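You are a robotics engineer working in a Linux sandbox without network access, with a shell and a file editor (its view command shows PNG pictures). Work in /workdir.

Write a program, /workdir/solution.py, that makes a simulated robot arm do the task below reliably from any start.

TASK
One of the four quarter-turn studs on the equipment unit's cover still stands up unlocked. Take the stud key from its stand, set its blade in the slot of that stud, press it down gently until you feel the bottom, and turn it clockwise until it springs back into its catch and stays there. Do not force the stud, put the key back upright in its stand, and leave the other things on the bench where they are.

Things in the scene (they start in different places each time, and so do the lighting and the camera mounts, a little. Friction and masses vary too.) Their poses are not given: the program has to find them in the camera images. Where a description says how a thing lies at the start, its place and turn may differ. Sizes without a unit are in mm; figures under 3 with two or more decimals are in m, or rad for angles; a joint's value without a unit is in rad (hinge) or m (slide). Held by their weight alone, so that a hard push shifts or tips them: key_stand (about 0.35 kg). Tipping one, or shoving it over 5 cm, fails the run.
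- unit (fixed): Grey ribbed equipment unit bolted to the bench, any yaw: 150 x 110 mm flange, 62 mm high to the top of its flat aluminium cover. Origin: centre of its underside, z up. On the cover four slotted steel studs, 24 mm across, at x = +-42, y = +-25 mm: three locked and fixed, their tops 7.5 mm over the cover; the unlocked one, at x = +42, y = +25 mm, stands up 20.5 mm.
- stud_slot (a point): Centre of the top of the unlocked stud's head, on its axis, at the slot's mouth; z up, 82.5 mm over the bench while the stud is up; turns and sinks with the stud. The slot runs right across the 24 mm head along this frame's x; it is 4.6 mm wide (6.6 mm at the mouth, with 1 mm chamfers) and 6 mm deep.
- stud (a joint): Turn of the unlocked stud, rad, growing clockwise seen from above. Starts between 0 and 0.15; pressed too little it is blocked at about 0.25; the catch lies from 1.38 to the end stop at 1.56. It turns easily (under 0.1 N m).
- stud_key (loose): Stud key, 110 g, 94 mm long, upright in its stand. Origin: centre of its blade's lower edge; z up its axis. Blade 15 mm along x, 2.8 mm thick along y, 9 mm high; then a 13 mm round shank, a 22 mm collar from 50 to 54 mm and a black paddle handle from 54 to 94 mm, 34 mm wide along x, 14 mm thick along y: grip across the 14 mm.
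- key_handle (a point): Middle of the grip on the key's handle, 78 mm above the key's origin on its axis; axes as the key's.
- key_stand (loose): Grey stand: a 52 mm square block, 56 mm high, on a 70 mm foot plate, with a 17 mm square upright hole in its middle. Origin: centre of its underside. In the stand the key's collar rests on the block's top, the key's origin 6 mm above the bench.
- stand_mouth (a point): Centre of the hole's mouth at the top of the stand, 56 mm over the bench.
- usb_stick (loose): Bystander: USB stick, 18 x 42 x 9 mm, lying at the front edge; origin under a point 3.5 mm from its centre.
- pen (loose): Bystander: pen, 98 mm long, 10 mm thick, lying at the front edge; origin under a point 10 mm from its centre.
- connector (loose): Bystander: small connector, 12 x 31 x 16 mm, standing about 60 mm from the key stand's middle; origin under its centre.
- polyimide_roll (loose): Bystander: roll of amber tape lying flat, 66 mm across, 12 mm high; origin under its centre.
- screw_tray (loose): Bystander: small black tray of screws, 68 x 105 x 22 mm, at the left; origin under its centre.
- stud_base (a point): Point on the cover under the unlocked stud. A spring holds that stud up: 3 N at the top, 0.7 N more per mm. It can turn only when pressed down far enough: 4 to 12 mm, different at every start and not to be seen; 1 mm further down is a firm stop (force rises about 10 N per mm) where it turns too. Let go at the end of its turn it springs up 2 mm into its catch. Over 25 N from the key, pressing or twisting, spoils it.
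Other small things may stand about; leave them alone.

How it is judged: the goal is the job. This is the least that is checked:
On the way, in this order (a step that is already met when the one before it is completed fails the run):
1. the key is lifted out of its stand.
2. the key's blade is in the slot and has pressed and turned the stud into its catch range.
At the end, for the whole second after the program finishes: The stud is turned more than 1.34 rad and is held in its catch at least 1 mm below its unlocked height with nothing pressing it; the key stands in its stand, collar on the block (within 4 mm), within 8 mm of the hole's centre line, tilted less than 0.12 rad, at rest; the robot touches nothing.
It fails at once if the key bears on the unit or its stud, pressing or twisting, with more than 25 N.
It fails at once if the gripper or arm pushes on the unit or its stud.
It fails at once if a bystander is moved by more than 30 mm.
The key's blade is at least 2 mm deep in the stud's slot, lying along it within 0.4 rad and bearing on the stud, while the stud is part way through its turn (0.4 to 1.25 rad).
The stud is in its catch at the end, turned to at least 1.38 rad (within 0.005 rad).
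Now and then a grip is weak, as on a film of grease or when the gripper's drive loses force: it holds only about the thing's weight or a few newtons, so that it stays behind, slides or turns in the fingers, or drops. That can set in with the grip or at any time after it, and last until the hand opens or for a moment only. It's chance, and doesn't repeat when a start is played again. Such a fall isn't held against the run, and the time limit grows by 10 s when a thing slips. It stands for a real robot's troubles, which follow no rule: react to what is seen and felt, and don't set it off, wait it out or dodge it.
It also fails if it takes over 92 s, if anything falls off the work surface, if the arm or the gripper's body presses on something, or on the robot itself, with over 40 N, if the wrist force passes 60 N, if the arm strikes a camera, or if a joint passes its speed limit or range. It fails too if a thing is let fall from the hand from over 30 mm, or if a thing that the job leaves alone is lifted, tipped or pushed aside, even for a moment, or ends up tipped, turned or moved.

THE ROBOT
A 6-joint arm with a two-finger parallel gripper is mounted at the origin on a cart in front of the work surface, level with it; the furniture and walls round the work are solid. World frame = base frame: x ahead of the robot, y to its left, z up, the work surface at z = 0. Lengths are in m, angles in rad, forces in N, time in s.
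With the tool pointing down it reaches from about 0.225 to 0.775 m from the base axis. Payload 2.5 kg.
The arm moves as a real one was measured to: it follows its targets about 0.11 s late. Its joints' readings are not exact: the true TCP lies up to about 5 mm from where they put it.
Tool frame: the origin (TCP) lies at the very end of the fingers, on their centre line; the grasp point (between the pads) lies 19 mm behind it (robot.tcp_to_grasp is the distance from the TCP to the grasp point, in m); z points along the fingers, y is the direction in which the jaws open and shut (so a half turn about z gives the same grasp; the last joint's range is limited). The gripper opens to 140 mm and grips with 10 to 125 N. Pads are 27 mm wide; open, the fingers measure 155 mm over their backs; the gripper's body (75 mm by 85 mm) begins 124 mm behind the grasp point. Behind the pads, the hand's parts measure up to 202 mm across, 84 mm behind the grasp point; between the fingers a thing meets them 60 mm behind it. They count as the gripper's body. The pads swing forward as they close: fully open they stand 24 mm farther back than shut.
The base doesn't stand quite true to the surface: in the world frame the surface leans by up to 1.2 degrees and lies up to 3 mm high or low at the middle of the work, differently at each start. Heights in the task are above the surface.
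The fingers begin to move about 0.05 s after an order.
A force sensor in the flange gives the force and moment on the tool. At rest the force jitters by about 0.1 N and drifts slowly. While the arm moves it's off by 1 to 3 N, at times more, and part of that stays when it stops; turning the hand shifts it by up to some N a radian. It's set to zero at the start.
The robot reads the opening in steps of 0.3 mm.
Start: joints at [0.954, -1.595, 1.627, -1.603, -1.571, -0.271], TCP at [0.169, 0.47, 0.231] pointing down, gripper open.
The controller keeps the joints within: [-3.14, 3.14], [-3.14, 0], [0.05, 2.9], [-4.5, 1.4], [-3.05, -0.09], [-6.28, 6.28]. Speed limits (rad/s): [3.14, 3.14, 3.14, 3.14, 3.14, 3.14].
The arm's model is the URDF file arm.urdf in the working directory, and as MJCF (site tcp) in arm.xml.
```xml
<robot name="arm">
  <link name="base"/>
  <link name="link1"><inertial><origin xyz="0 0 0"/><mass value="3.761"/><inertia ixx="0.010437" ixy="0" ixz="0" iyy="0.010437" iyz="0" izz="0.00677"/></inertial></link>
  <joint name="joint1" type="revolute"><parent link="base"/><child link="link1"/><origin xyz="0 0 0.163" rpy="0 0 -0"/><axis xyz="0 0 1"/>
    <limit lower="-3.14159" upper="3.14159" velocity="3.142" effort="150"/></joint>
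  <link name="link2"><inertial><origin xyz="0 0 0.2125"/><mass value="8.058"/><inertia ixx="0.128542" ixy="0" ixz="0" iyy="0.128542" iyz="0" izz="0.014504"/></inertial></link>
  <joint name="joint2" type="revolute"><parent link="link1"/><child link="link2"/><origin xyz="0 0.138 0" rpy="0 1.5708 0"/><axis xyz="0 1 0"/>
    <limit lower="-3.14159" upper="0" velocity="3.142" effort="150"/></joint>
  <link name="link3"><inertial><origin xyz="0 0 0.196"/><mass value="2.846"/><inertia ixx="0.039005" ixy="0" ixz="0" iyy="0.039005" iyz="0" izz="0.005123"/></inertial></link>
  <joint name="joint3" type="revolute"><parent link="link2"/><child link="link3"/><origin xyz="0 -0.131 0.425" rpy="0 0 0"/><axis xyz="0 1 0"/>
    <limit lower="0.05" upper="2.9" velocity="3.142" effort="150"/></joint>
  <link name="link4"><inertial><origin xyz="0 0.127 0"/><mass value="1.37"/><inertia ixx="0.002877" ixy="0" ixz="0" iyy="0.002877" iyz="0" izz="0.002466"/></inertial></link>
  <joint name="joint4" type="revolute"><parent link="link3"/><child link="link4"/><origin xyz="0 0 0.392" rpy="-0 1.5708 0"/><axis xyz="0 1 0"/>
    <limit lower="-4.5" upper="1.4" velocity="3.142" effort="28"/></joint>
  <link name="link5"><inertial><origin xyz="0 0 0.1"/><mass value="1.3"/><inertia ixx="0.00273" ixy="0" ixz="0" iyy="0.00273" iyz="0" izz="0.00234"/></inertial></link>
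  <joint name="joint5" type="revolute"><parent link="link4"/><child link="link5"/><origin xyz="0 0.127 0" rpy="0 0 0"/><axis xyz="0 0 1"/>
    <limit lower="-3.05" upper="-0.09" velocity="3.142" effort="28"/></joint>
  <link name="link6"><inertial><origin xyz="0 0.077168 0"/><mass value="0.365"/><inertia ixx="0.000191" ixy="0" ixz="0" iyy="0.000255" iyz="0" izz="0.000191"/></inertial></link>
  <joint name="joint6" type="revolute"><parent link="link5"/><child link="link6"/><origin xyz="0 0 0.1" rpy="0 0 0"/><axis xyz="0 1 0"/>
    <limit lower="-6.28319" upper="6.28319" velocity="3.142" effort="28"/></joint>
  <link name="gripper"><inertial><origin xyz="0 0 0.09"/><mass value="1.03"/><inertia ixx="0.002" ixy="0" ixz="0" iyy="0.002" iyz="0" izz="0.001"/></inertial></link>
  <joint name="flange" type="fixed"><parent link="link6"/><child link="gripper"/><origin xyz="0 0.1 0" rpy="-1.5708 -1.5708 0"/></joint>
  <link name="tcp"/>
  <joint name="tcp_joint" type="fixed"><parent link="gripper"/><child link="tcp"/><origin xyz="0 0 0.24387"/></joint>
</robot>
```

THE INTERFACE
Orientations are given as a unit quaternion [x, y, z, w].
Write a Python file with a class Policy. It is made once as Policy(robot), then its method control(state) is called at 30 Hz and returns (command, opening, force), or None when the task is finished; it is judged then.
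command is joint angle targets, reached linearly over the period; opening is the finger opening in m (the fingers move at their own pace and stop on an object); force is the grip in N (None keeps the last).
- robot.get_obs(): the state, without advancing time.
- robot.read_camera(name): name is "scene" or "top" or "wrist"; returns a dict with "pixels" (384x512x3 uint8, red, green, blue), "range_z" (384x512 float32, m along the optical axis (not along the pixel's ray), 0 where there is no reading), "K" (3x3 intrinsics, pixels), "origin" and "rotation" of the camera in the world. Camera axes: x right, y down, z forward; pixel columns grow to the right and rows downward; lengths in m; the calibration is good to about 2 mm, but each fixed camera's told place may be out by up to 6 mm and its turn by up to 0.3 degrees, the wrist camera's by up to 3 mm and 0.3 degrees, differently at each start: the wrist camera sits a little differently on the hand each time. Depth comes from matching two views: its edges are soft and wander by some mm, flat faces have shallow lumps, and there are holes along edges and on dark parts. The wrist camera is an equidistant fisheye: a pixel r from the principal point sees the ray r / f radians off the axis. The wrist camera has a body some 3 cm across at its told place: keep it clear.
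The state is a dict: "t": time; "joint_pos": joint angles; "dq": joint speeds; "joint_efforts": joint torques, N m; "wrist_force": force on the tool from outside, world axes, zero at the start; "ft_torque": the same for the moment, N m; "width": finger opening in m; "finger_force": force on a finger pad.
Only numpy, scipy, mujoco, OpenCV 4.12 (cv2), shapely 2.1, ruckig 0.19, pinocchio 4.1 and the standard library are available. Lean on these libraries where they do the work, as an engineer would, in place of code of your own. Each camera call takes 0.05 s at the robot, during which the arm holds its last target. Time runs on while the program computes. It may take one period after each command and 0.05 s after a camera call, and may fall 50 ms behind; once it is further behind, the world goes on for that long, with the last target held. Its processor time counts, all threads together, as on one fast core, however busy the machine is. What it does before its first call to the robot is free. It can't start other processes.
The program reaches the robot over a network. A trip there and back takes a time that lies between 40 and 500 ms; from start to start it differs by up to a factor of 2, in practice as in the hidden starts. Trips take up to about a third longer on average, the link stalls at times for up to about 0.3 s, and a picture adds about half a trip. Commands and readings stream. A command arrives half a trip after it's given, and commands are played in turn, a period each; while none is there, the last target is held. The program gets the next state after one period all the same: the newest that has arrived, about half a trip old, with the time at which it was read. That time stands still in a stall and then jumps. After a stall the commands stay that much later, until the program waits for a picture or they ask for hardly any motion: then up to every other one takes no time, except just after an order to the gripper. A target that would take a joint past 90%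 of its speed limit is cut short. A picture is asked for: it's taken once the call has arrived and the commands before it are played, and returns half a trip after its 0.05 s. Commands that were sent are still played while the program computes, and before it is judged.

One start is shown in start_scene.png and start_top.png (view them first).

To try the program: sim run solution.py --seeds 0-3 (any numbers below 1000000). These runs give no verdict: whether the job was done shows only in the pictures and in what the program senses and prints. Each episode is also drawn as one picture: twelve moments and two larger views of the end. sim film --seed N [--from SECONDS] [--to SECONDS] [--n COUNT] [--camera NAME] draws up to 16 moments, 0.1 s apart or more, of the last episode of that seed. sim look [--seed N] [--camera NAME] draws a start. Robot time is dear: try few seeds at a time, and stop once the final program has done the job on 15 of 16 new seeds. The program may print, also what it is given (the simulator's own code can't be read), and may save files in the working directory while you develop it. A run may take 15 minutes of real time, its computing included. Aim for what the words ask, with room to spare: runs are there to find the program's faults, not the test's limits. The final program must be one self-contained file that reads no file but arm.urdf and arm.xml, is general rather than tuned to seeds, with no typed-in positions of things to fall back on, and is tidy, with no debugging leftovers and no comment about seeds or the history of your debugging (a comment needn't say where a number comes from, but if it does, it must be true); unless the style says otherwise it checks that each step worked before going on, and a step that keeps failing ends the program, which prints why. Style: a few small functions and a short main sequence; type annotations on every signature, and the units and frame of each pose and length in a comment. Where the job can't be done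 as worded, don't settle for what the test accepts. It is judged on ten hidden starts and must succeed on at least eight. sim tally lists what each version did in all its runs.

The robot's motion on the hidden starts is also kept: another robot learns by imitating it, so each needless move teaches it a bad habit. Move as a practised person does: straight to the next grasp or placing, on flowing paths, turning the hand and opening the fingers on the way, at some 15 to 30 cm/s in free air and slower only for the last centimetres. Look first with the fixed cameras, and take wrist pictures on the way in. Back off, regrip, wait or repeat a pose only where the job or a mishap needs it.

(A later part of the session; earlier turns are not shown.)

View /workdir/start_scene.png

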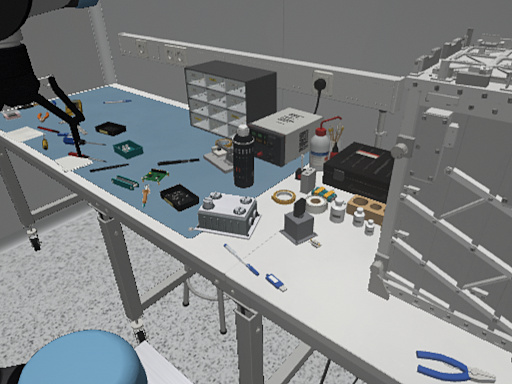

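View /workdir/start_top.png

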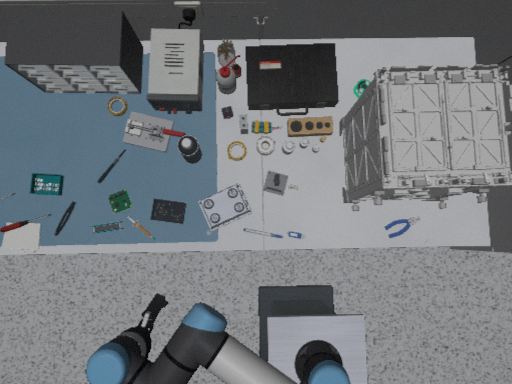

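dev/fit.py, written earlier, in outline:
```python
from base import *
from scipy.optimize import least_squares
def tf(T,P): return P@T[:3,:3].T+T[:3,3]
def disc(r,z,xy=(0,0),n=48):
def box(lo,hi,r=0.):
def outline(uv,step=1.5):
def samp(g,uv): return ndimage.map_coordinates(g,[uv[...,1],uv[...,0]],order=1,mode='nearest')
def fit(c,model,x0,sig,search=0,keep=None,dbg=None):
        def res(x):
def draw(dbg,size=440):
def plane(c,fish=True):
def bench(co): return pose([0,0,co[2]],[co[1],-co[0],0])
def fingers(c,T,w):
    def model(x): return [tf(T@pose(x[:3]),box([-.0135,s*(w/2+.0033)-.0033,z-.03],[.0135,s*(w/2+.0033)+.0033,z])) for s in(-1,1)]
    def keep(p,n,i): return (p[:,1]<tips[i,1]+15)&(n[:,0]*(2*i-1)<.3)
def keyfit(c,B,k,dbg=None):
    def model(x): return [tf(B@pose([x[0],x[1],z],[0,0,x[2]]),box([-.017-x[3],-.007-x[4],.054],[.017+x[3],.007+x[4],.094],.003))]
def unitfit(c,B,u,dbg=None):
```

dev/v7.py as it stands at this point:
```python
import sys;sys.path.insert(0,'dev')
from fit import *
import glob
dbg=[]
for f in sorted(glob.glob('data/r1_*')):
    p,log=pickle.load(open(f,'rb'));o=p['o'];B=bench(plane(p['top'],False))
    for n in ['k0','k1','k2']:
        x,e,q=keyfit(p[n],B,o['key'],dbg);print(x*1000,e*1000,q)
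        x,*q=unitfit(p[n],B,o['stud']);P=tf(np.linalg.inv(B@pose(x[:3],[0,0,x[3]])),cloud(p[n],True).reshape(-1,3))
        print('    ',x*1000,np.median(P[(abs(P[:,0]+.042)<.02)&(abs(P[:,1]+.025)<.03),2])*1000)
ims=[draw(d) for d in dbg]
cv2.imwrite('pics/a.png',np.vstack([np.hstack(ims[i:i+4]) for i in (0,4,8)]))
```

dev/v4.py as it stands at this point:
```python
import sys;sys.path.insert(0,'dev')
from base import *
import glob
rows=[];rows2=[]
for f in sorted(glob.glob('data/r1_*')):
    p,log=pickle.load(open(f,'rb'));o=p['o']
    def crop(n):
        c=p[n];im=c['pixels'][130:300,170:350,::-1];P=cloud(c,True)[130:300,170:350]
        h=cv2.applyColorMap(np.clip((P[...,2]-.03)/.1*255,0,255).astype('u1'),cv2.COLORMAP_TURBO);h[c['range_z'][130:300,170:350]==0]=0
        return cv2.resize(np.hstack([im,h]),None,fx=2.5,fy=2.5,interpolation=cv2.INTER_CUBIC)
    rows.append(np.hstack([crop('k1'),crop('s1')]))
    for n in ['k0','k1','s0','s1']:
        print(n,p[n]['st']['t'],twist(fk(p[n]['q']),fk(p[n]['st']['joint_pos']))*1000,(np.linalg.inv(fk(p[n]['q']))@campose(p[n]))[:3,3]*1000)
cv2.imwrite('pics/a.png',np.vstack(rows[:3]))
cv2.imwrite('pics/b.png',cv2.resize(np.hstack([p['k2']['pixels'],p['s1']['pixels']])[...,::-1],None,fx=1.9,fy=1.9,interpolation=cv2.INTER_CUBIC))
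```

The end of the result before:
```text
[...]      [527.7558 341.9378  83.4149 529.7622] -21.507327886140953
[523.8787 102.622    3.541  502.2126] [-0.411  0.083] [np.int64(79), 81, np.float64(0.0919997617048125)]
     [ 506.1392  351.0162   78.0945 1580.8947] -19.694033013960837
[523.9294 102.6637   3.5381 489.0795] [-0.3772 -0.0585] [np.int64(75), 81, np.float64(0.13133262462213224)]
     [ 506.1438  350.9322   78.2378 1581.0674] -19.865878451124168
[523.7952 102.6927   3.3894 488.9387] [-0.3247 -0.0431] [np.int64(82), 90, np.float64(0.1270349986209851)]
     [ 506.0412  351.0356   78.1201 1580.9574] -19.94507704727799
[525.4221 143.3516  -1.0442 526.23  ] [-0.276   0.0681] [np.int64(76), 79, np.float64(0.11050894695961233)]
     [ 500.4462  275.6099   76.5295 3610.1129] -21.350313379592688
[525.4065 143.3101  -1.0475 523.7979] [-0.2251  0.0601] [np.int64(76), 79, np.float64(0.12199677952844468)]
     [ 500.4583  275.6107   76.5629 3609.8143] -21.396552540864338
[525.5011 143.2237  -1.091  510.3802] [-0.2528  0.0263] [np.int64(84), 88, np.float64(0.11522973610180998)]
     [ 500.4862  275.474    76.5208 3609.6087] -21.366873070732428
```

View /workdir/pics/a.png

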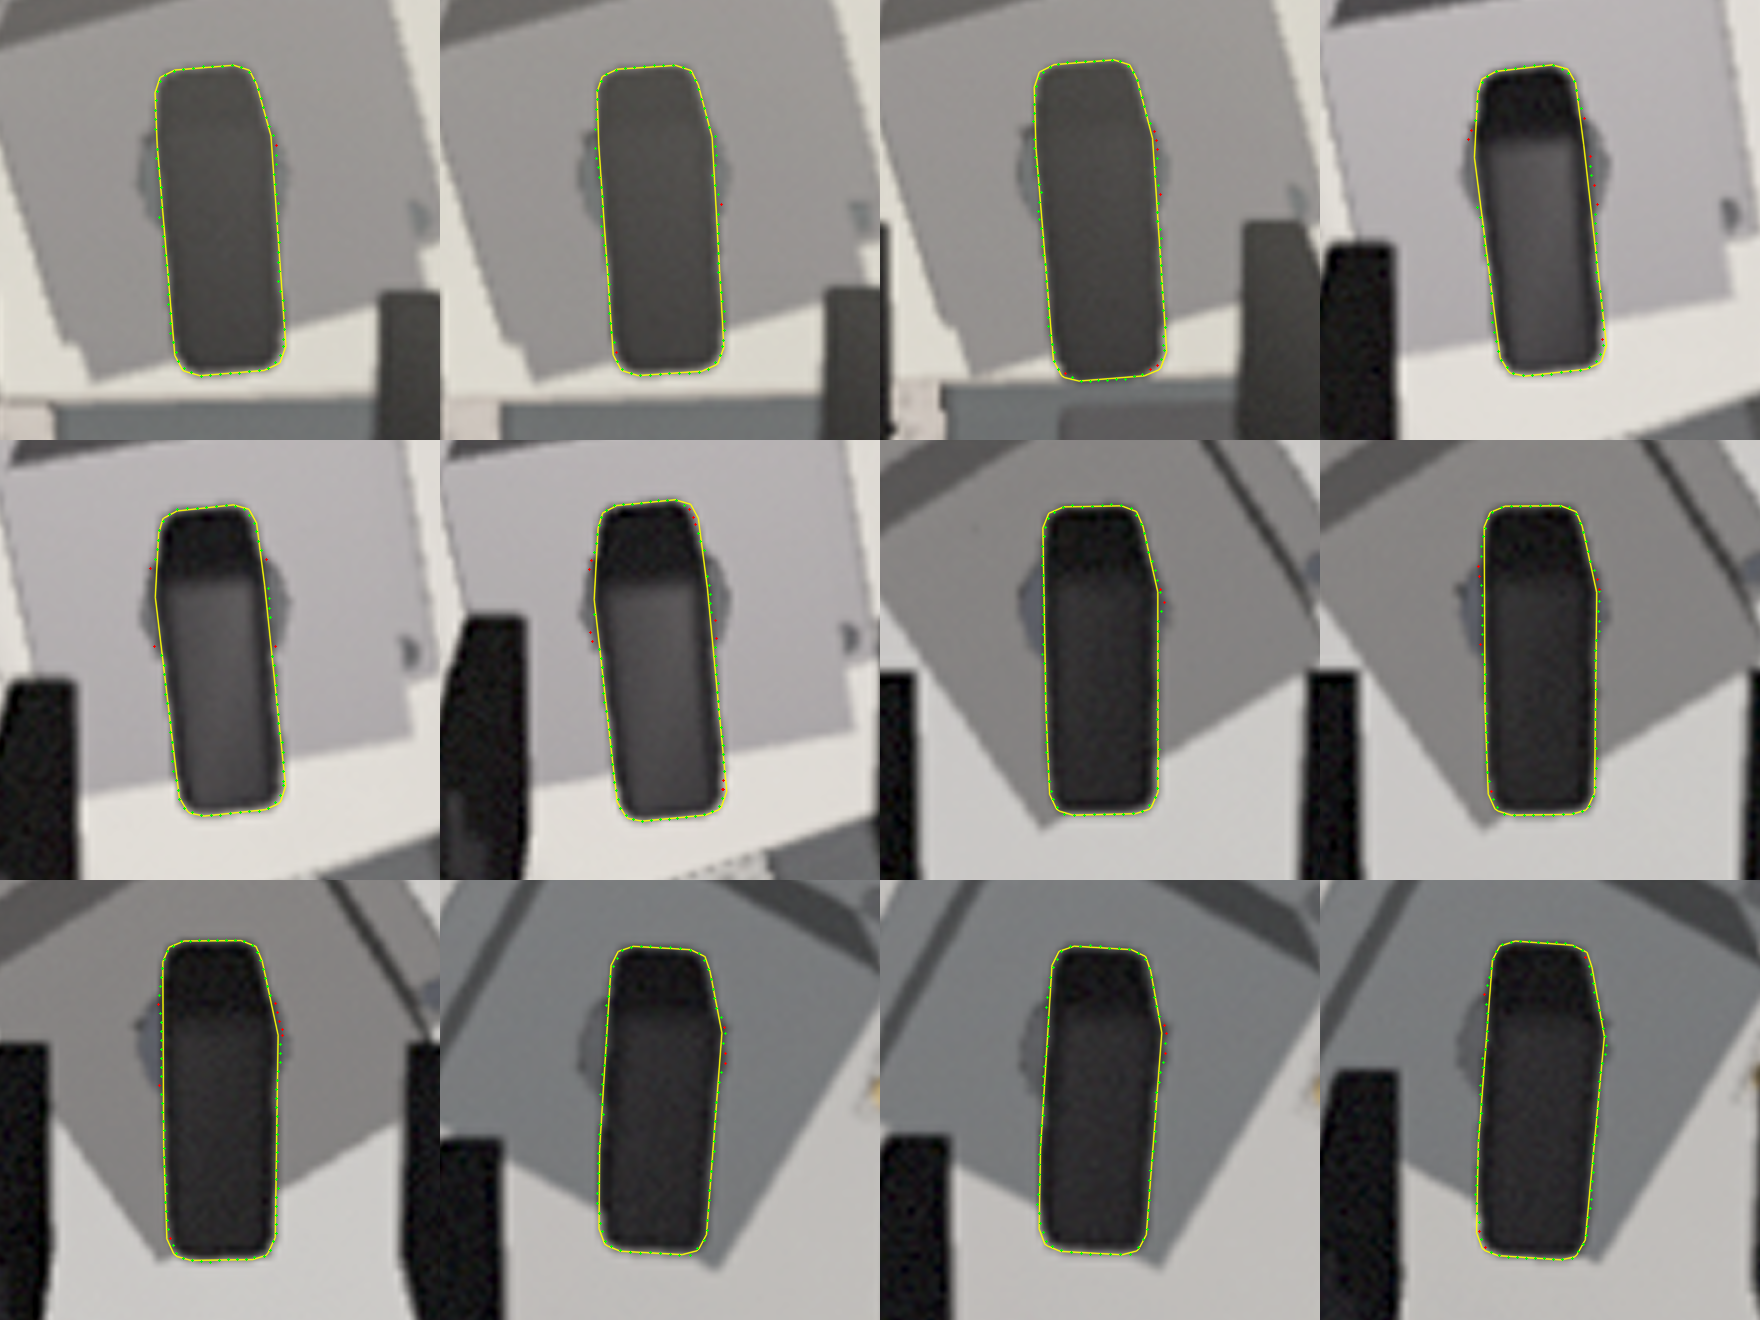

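```bash
cd /workdir; (cat dev/base.py; tail -n +2 dev/fit.py) > dev/r2.py; cat >> dev/r2.py <<'E'
inv=np.linalg.inv
class Policy:
    def __init__(s,r): s.r=r;s.g=s.main();s.log=[];s.pics={};s.tag='';s.cal=np.zeros(3)
    def control(s,st):
        s.st=st;c=next(s.g,None);s.log.append((st,c,s.tag));return c
    def go(s,X): s.q=ik(X,s.q);return s.q,s.o,60
    def move(s,T,dur):
        A=fk(s.q);w=twist(A,T);n=int(dur/DT)
        for i in range(1,n+1):
            u=i/n;u=u**3*(10-15*u+6*u*u)
            X=pose(rv=w[3:]*u)@A;X[:3,3]=A[:3,3]+u*w[:3];yield s.go(X)
    def hold(s,n):
        for i in range(n): yield s.q,s.o,60
    def pic(s,name,cam='wrist'):
        c=s.r.read_camera(cam);c['st']=s.r.get_obs();c['q']=s.q;s.pics[name]=c
        if cam=='wrist': c['origin']=c['origin']-fk(s.q)[:3,:3]@s.cal
        return c
    def main(s):
        s.q=s.st['joint_pos'];s.o=.045
        c=s.pic('top','top');o=coarse(c);B=bench(plane(c,False));s.pics['o']=o
        G=pose([0,0,.059])@np.diag([1.,-1,-1,1])
        def at(k,dz=0,dy=0,dx=0): return B@pose(k[:3]+[0,0,dz],[0,0,k[3]+dy])@pose([dx,0,0])@G
        k=o['key'];k=np.r_[tf(inv(B),k[:3]),k[3]]
        yield from s.move(at(k,.07),2.6);yield from s.hold(4)
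        c=s.pic('k');s.cal,*q=fingers(c,fk(s.q),c['st']['width']);print(s.cal,q)
        c['origin']=c['origin']-fk(s.q)[:3,:3]@s.cal
        k,_,q=keyfit(c,B,o['key']);print(k,q)
        u,*q=unitfit(c,B,o['stud']);u[2]-=.001;print(u,q)
        u[3]=k[3]+np.pi/4+(u[3]-k[3]-np.pi/4+np.pi/2)%np.pi-np.pi/2;uy=u[3]
        yield from s.move(at(k,.04),.6);yield from s.move(at(k),.8)
        s.tag='close';s.o=0;yield from s.hold(30);s.pic('g')
        s.tag='lift';yield from s.move(at(k,.1),1.2);yield from s.hold(4);s.pic('l')
        s.tag='carry';yield from s.move(at(u,.015,-.075,-.015),1.6);yield from s.hold(4)
        c=s.pic('s');u,*q=unitfit(c,B,o['stud']);u[2]-=.001;print(u,q);u[3]=uy
        yield from s.move(at(u,.003,-.075),.8);yield from s.hold(4);s.pic('s2');yield from s.hold(8)
        s.pics.update(u=u,kk=k,B=B,G=G)
        s.tag='press';f0=s.st['wrist_force'];z=.003
        while z>-.022:
            z-=.002*DT;yield s.go(at(u,z,-.075))
            zm=(inv(B)@fk(s.st['joint_pos'])@inv(G))[2,3]-u[2]
            if (s.st['wrist_force']-f0)[2]>3+.7*max(0,-zm-.006)*1000+3: break
        print('bottom',z,zm,s.st['wrist_force']-f0)
        s.tag='rest';yield from s.hold(15);z=zm+.0004
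        yield from s.move(at(u,z,-.075),.3);yield from s.hold(10)
        s.tag='turn';a=-.075;t0=s.st['ft_torque']
        while a>-1.75:
            a-=(.5 if a>-1.5 else .1)*DT;yield s.go(at(u,z,a))
            if abs((s.st['ft_torque']-t0)[2])>.16:break
        print('turned',a);yield from s.hold(10);s.pic('t')
        s.tag='unwind';yield from s.move(at(u,z,a+.12),.4);yield from s.hold(5);a+=.12
        s.tag='rise'
        while z<.002:
            z+=.005*DT;yield s.go(at(u,z,a))
        s.tag='back';yield from s.move(at(u,.02,a,-.02),.8);s.pic('e')
        yield from s.move(at(k,.1),1.6);yield from s.move(at(k,.06),.8);yield from s.hold(4);s.pic('r');yield from s.hold(8)
        s.tag='put';z=.06;f0=s.st['wrist_force']
        while z>-.002 and (s.st['wrist_force']-f0)[2]<4:
            z-=(.02 if z>.004 else .004)*DT;yield s.go(at(k,z))
        print('put',z);yield from s.hold(10)
        s.tag='open';s.o=.045;yield from s.hold(20);yield from s.move(at(k,.07),1.);s.pic('f')
        pickle.dump((s.pics,s.log),open('data/r2_%d_%d.pkl'%(k[0]*1000,k[1]*1000),'wb'))
E
sim run dev/r2.py --seeds 0-2; ls data
```

```text
seed 0: ran (44.98 s, 0.32 s of it while the program computed)
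  peaks (forces smoothed over 0.04 s; joint_speed as a share of its limit): {'wrist_N': 22.62, 'joint_speed': 0.71}
  printed:
    [-0.0014  0.0003 -0.0007] [np.int64(29), 29, np.float64(0.08477804651727183)]
    [ 0.5264  0.1443 -0.0017  0.5216] [np.int64(77), 82, np.float64(0.123455996552849)]
    [0.5014 0.2765 0.075  3.6097] [np.int64(252), 272, np.float64(0.12833330958628153)]
    [0.5023 0.2772 0.0743 3.6097] [np.int64(284), 290, np.float64(0.1392402641994437)]
    bottom -0.016066666666666597 -0.014680720235020941 [-2.0621 -0.4851 12.0946]
    turned -1.751666666666672
    put -0.0012000000000001111
seed 1: ran (45.11 s, 0.14 s of it while the program computed)
  peaks (forces smoothed over 0.04 s; joint_speed as a share of its limit): {'wrist_N': 32.6, 'joint_speed': 0.86}
  printed:
    [-0.001  -0.0024  0.0002] [np.int64(30), 30, np.float64(0.13189517999458644)]
    [0.4188 0.1223 0.009  0.0573] [np.int64(82), 85, np.float64(0.12391604265690148)]
    [0.4691 0.2884 0.085  2.8306] [np.int64(239), 263, np.float64(0.13339163161828083)]
    [0.4702 0.2884 0.0852 2.8297] [np.int64(283), 290, np.float64(0.12962216254416603)]
    bottom -0.017733333333333254 -0.016317063694961872 [-3.2763 -1.5762 13.8736]
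    turned -1.751666666666672
    put -0.0013333333333334445
seed 2: stopped at 42.40 s: the force at the wrist passed 60 N (42.4 s, 0.11 s of it while the program computed)
  peaks (forces smoothed over 0.04 s; joint_speed as a share of its limit): {'wrist_N': 60.59, 'joint_speed': 0.37}
  printed:
    [-0.0019  0.0004  0.001 ] [np.int64(28), 29, np.float64(0.12473385781049728)]
    [0.5253 0.104  0.0045 0.4906] [np.int64(72), 84, np.float64(0.1966620765296625)]
    [0.5077 0.3524 0.0779 1.5803] [np.int64(222), 260, np.float64(0.16508894274315367)]
    [0.5082 0.3526 0.0793 1.5824] [np.int64(172), 270, np.float64(0.12978192993574567)]
    bottom -0.02206666666666656 -0.021517410335786087 [-0.4902  0.14    0.0931]
    turned -1.751666666666672
    put 0.027999999999999876
seed 0 drawn, picture: /workdir/pics/film_13_0.png
seed 1 drawn, picture: /workdir/pics/film_13_1.png
seed 2 drawn, picture: /workdir/pics/film_13_2.png
3 run
cap_1799217599808.pkl
cap_1799217599946.pkl
cap_1799217600208.pkl
cap_1799217600769.pkl
cap_1799217608589.pkl
cap_1799217608629.pkl
r1_415_126.pkl
r1_434_118.pkl
r1_530_104.pkl
r1_532_142.pkl
r2_418_122.pkl
r2_526_144.pkl
```

View /workdir/pics/film_13_2.png

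```bash
cd /workdir; python -c "import matplotlib" ; cat > dev/plot.py <<'E'
import numpy as np,cv2
def plot(series,W=1800,H=230,marks=()):
    out=[]
    for name,t,Y in series:
        Y=np.array(Y).reshape(len(t),-1);im=np.full((H,W,3),255,'u1');lo,hi=Y.min(),Y.max()+1e-9
        X=lambda x:40+(x-t.min())/(np.ptp(t)+1e-9)*(W-50);V=lambda y:H-12-(y-lo)/(hi-lo)*(H-24)
        st=10**np.floor(np.log10((hi-lo)/2.5));st*=5 if (hi-lo)/st>14 else 1
        for y in np.arange(np.ceil(lo/st)*st,hi,st): cv2.line(im,(40,int(V(y))),(W,int(V(y))),(225,)*3);cv2.putText(im,'%.3g'%round(y,6),(0,int(V(y))+4),0,.38,(0,0,0))
        for x in np.arange(np.ceil(t.min()),t.max()): cv2.line(im,(int(X(x)),0),(int(X(x)),H),(235,)*3);cv2.putText(im,'%d'%x,(int(X(x)),H-1),0,.35,(0,0,0))
        for x,n in marks: cv2.line(im,(int(X(x)),0),(int(X(x)),H),(150,)*3);cv2.putText(im,n,(int(X(x)),26),0,.4,(0,0,0))
        for y,c in zip(Y.T,[(0,0,220),(0,160,0),(220,0,0),(0,0,0)]): cv2.polylines(im,[(np.c_[X(t),V(y)]*16).astype('i4')],False,c,1,cv2.LINE_AA,4)
        cv2.putText(im,name,(45,12),0,.5,(0,0,0));out.append(im)
    return np.vstack(out)
E
cat > dev/v8.py <<'E'
import sys;sys.path.insert(0,'dev')
from fit import *
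from plot import plot
import glob
inv=np.linalg.inv
o=[];ims=[]
for f in sorted(glob.glob('data/r2_*')):
    p,log=pickle.load(open(f,'rb'))
    t=np.array([l[0]['t'] for l in log]);marks=[(t[i],log[i][2]) for i in range(1,len(t)) if log[i][2]!=log[i-1][2]]
    T=[fk(l[0]['joint_pos']) for l in log]
    F=np.array([X[:3,:3].T@l[0]['wrist_force']*[1,1,-1] for X,l in zip(T,log)]);Mo=np.array([X[:3,:3].T@l[0]['ft_torque'] for X,l in zip(T,log)])
    o.append(plot([('F tool',t,np.clip(F,-10,25)),('Mz',t,Mo[:,2]),('width, finger force',t,[(min(l[0]['width']*1000,30),l[0]['finger_force']) for l in log])],marks=marks))
    ims+=[np.hstack([cv2.resize((255*(p[n]['pixels'][175:265,225:305,::-1]/255.)**.6).astype('u1'),None,fx=3.8,fy=3.8,interpolation=cv2.INTER_CUBIC) for n in ns]) for ns in [['g','l','s','s2','t','r']]]
    for l,X in zip(log,T):
        if l[2] in('press','rest'):
            z=(inv(p['B'])@X@inv(p['G']))[2,3]-p['u'][2];zc=(inv(p['B'])@fk(l[1][0])@inv(p['G']))[2,3]-p['u'][2]
            if -.0075<z<-.005 or z<-.0125 : print('%.2f %.2f %.2f %.1f'%(l[0]['t'],zc*1000,z*1000,l[0]['wrist_force'][2]),end=' | ')
    print('\n')
cv2.imwrite('pics/a.png',np.vstack(o));cv2.imwrite('pics/b.png',np.vstack(ims))
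E
python dev/v8.py
```

View /workdir/pics/a.png

View /workdir/pics/b.png

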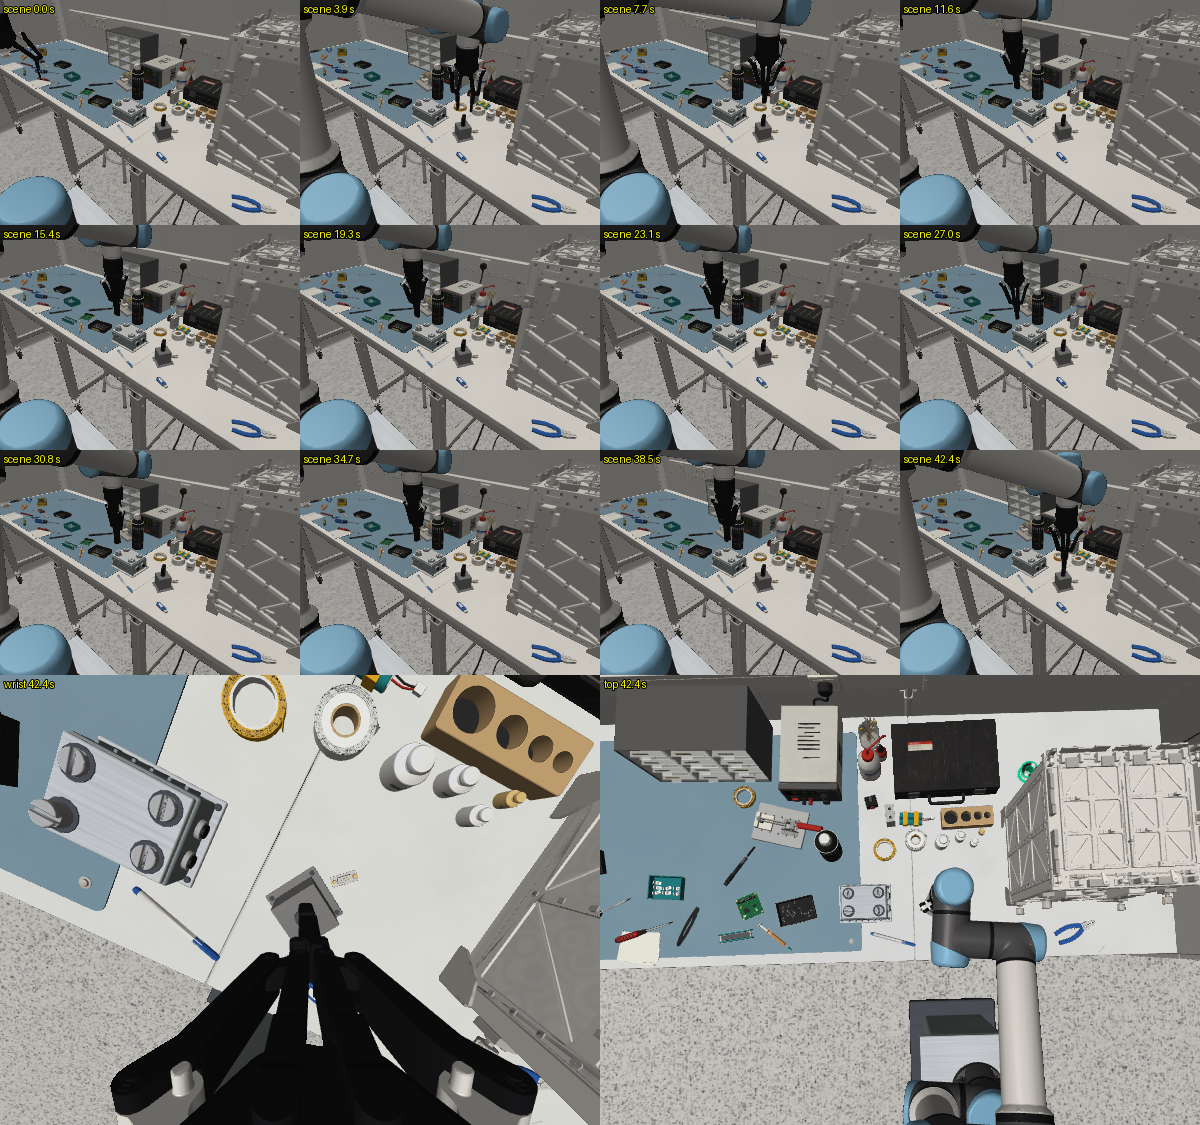

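```text
15.65 -5.60 -5.07 -1.4 | 15.68 -5.67 -5.12 -1.0 | 15.71 -5.73 -5.19 -1.4 | 15.74 -5.80 -5.25 -1.2 | 15.77 -5.87 -5.30 -1.3 | 15.80 -5.93 -5.37 -1.5 | 15.85 -6.00 -5.49 -0.9 | 15.88 -6.07 -5.56 -1.2 | 15.92 -6.13 -5.62 -1.1 | 15.95 -6.20 -5.69 -1.2 | 15.98 -6.27 -5.75 -0.1 | 16.00 -6.33 -5.76 -0.1 | 16.03 -6.40 -5.77 0.4 | 16.07 -6.47 -5.79 1.3 | 16.12 -6.53 -5.83 1.5 | 16.14 -6.60 -5.87 1.5 | 16.18 -6.67 -5.92 1.8 | 16.22 -6.73 -5.99 1.9 | 16.25 -6.80 -6.05 1.7 | 16.28 -6.87 -6.12 1.6 | 16.30 -6.93 -6.15 1.8 | 16.35 -7.00 -6.24 1.9 | 16.38 -7.07 -6.32 2.0 | 16.42 -7.13 -6.37 1.9 | 16.45 -7.20 -6.43 2.1 | 16.48 -7.27 -6.50 2.5 | 16.52 -7.33 -6.57 2.1 | 16.54 -7.40 -6.61 2.5 | 16.58 -7.47 -6.68 2.2 | 16.62 -7.53 -6.76 2.6 | 16.65 -7.60 -6.81 2.5 | 16.68 -7.67 -6.88 2.5 | 16.71 -7.73 -6.92 2.2 | 16.73 -7.80 -6.97 2.8 | 16.78 -7.87 -7.07 2.6 | 16.81 -7.93 -7.12 2.8 | 16.84 -8.00 -7.19 2.5 | 16.88 -8.07 -7.25 2.7 | 16.91 -8.13 -7.30 2.5 | 16.94 -8.20 -7.36 3.2 | 16.98 -8.27 -7.46 3.1 | 19.64 -13.60 -12.51 6.6 | 19.68 -13.67 -12.57 6.6 | 19.72 -13.73 -12.66 6.7 | 19.74 -13.80 -12.71 6.7 | 19.77 -13.87 -12.77 6.2 | 19.82 -13.93 -12.85 6.6 | 19.85 -14.00 -12.91 6.8 | 19.88 -14.07 -12.98 6.7 | 19.92 -14.13 -13.04 6.9 | 19.95 -14.20 -13.10 6.8 | 19.98 -14.27 -13.17 6.9 | 20.02 -14.33 -13.23 6.9 | 20.05 -14.40 -13.29 6.9 | 20.08 -14.47 -13.35 7.0 | 20.12 -14.53 -13.41 7.0 | 20.15 -14.60 -13.48 6.8 | 20.18 -14.67 -13.54 6.8 | 20.22 -14.73 -13.61 7.1 | 20.25 -14.80 -13.67 7.1 | 20.28 -14.87 -13.74 7.1 | 20.30 -14.93 -13.77 6.7 | 20.32 -15.00 -13.81 7.3 | 20.38 -15.07 -13.93 7.6 | 20.41 -15.13 -13.98 7.2 | 20.44 -15.20 -14.04 7.3 | 20.48 -15.27 -14.12 7.1 | 20.51 -15.33 -14.16 7.3 | 20.54 -15.40 -14.22 7.5 | 20.57 -15.47 -14.30 7.3 | 20.62 -15.53 -14.37 7.6 | 20.63 -15.60 -14.41 7.6 | 20.67 -15.67 -14.47 7.3 | 20.71 -15.73 -14.54 7.5 | 20.75 -15.80 -14.62 7.6 | 20.77 -15.87 -14.68 7.9 | 20.80 -15.93 -14.72 7.7 | 20.85 -16.00 -14.82 7.9 | 20.88 -16.07 -14.89 7.9 | 20.92 -16.13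 -14.94 7.8 | 20.95 -16.20 -15.01 7.9 | 20.98 -16.27 -15.07 8.3 | 21.02 -16.33 -15.14 8.3 | 21.05 -16.40 -15.20 8.3 | 21.08 -16.47 -15.26 8.2 | 21.12 -16.53 -15.32 8.1 | 21.15 -16.60 -15.39 7.9 | 21.18 -16.67 -15.43 8.2 | 21.22 -16.73 -15.51 8.7 | 21.25 -16.80 -15.58 8.3 | 21.28 -16.87 -15.64 8.5 | 21.32 -16.93 -15.70 8.9 | 21.34 -17.00 -15.76 8.2 | 21.38 -17.07 -15.82 8.5 | 21.42 -17.13 -15.89 8.9 | 21.45 -17.20 -15.96 9.3 | 21.48 -17.27 -15.99 9.5 | 21.52 -17.33 -16.04 10.1 | 21.55 -17.40 -16.08 10.5 | 21.58 -17.47 -16.12 10.6 | 21.62 -17.53 -16.15 11.3 | 21.62 -17.60 -16.16 10.9 | 21.65 -17.67 -16.20 11.5 | 21.72 -17.73 -16.28 12.0 | 21.75 -17.73 -16.32 12.8 | 21.77 -17.73 -16.35 12.7 | 21.81 -17.73 -16.38 13.5 | 21.84 -17.73 -16.43 13.6 | 21.88 -17.73 -16.46 13.9 | 21.92 -17.73 -16.52 14.6 | 21.95 -17.73 -16.56 14.7 | 21.98 -17.73 -16.59 15.2 | 22.02 -17.73 -16.62 15.1 | 22.05 -17.73 -16.64 15.3 | 22.08 -17.73 -16.66 15.3 | 22.11 -17.73 -16.66 15.2 | 22.14 -17.73 -16.66 15.2 | 22.17 -17.73 -16.66 15.6 | 22.22 -17.73 -16.66 15.5 | 22.25 -17.71 -16.67 15.3 | 22.28 -17.59 -16.66 15.3 | 22.32 -17.35 -16.65 15.4 | 22.34 -17.01 -16.66 15.4 | 22.38 -16.64 -16.66 15.5 | 22.41 -16.30 -16.67 15.3 | 22.45 -16.06 -16.66 15.1 | 22.48 -15.94 -16.65 15.3 | 22.52 -15.92 -16.64 15.2 | 22.55 -15.92 -16.61 14.5 | 22.57 -15.92 -16.54 13.7 | 22.61 -15.92 -16.42 12.4 | 22.65 -15.92 -16.20 10.2 | 22.68 -15.92 -15.99 9.4 | 22.71 -15.92 -15.85 8.4 | 22.74 -15.92 -15.66 8.4 | 22.78 -15.92 -15.51 8.6 | 22.82 -15.92 -15.43 8.5 | 22.85 -15.92 -15.39 8.0 | 

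16.20 -5.67 -5.05 -1.5 | 16.24 -5.73 -5.13 -1.1 | 16.27 -5.80 -5.20 -0.9 | 16.32 -5.87 -5.23 0.1 | 16.35 -5.93 -5.26 0.8 | 16.38 -6.00 -5.29 1.5 | 16.40 -6.07 -5.30 1.5 | 16.40 -6.13 -5.30 1.5 | 16.48 -6.20 -5.40 1.6 | 16.52 -6.27 -5.45 2.1 | 16.55 -6.33 -5.52 1.9 | 16.57 -6.40 -5.57 1.7 | 16.61 -6.47 -5.62 1.4 | 16.63 -6.53 -5.65 1.9 | 16.66 -6.60 -5.69 2.0 | 16.69 -6.67 -5.76 1.8 | 16.75 -6.73 -5.89 2.0 | 16.75 -6.80 -5.89 2.0 | 16.78 -6.87 -5.98 2.0 | 16.85 -6.93 -6.11 2.2 | 16.88 -7.00 -6.18 2.2 | 16.92 -7.07 -6.24 2.3 | 16.93 -7.13 -6.27 2.4 | 16.97 -7.20 -6.32 2.0 | 17.02 -7.27 -6.41 2.2 | 17.04 -7.33 -6.47 2.7 | 17.07 -7.40 -6.53 2.3 | 17.11 -7.47 -6.61 2.8 | 17.14 -7.53 -6.65 2.6 | 17.18 -7.60 -6.74 2.6 | 17.22 -7.67 -6.80 2.5 | 17.23 -7.73 -6.82 2.6 | 17.26 -7.80 -6.88 2.9 | 17.29 -7.87 -6.94 2.7 | 17.32 -7.93 -7.00 2.3 | 17.38 -8.00 -7.11 2.9 | 17.41 -8.07 -7.16 2.6 | 17.44 -8.13 -7.22 2.7 | 17.48 -8.20 -7.30 2.5 | 17.52 -8.27 -7.36 3.0 | 17.54 -8.33 -7.42 3.4 | 17.58 -8.40 -7.49 3.0 | 20.22 -13.67 -12.51 6.8 | 20.25 -13.73 -12.58 6.7 | 20.28 -13.80 -12.64 6.8 | 20.32 -13.87 -12.69 7.0 | 20.32 -13.93 -12.69 7.0 | 20.35 -14.00 -12.75 6.7 | 20.42 -14.07 -12.86 7.0 | 20.44 -14.13 -12.89 6.8 | 20.48 -14.20 -12.96 7.0 | 20.49 -14.27 -12.99 6.7 | 20.52 -14.33 -13.05 7.1 | 20.57 -14.40 -13.13 6.9 | 20.60 -14.47 -13.19 7.1 | 20.63 -14.53 -13.27 6.9 | 20.68 -14.60 -13.36 7.3 | 20.72 -14.67 -13.41 7.3 | 20.75 -14.73 -13.48 7.4 | 20.78 -14.80 -13.54 7.2 | 20.81 -14.87 -13.59 7.1 | 20.85 -14.93 -13.67 7.6 | 20.88 -15.00 -13.73 7.6 | 20.91 -15.07 -13.77 7.4 | 20.94 -15.13 -13.85 7.5 | 20.98 -15.20 -13.90 7.3 | 21.01 -15.27 -13.96 7.5 | 21.04 -15.33 -14.04 7.7 | 21.07 -15.40 -14.11 7.4 | 21.12 -15.47 -14.20 7.4 | 21.15 -15.53 -14.28 7.7 | 21.18 -15.60 -14.36 7.9 | 21.22 -15.67 -14.42 8.4 | 21.25 -15.73 -14.46 8.4 | 21.27 -15.80 -14.49 9.1 | 21.31 -15.87 -14.52 8.8 | 21.32 -15.93 -14.55 9.1 | 21.36 -16.00 -14.58 9.8 | 21.41 -16.07 -14.64 10.7 | 21.44 -16.07 -14.68 10.9 |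 21.48 -16.07 -14.72 11.1 | 21.48 -16.07 -14.73 11.2 | 21.52 -16.07 -14.77 11.8 | 21.55 -16.07 -14.81 11.7 | 21.58 -16.07 -14.84 11.8 | 21.62 -16.07 -14.89 12.4 | 21.66 -16.07 -14.93 12.7 | 21.69 -16.07 -14.96 13.4 | 21.75 -16.07 -15.03 13.3 | 21.77 -16.07 -15.03 13.4 | 21.81 -16.07 -15.04 13.5 | 21.83 -16.07 -15.04 13.6 | 21.87 -16.07 -15.05 13.8 | 21.92 -16.07 -15.05 13.9 | 21.95 -16.05 -15.05 13.5 | 21.98 -15.93 -15.06 13.7 | 22.01 -15.69 -15.05 13.7 | 22.02 -15.36 -15.06 13.5 | 22.05 -14.99 -15.05 13.8 | 22.08 -14.66 -15.05 13.8 | 22.12 -14.42 -15.04 13.6 | 22.14 -14.30 -15.05 13.8 | 22.15 -14.28 -15.05 13.5 | 22.15 -14.28 -15.05 13.5 | 22.15 -14.28 -15.05 13.5 | 22.15 -14.28 -15.05 13.5 | 22.35 -14.28 -14.86 11.1 | 22.38 -14.28 -14.79 10.8 | 22.41 -14.28 -14.71 10.3 | 22.43 -14.28 -14.67 10.5 | 22.47 -14.28 -14.64 9.7 | 22.52 -14.28 -14.60 9.7 | 22.54 -14.28 -14.54 8.7 | 

Traceback (most recent call last):
  File "<string>", line 1, in <module>
    import matplotlib
ModuleNotFoundError: No module named 'matplotlib'
```

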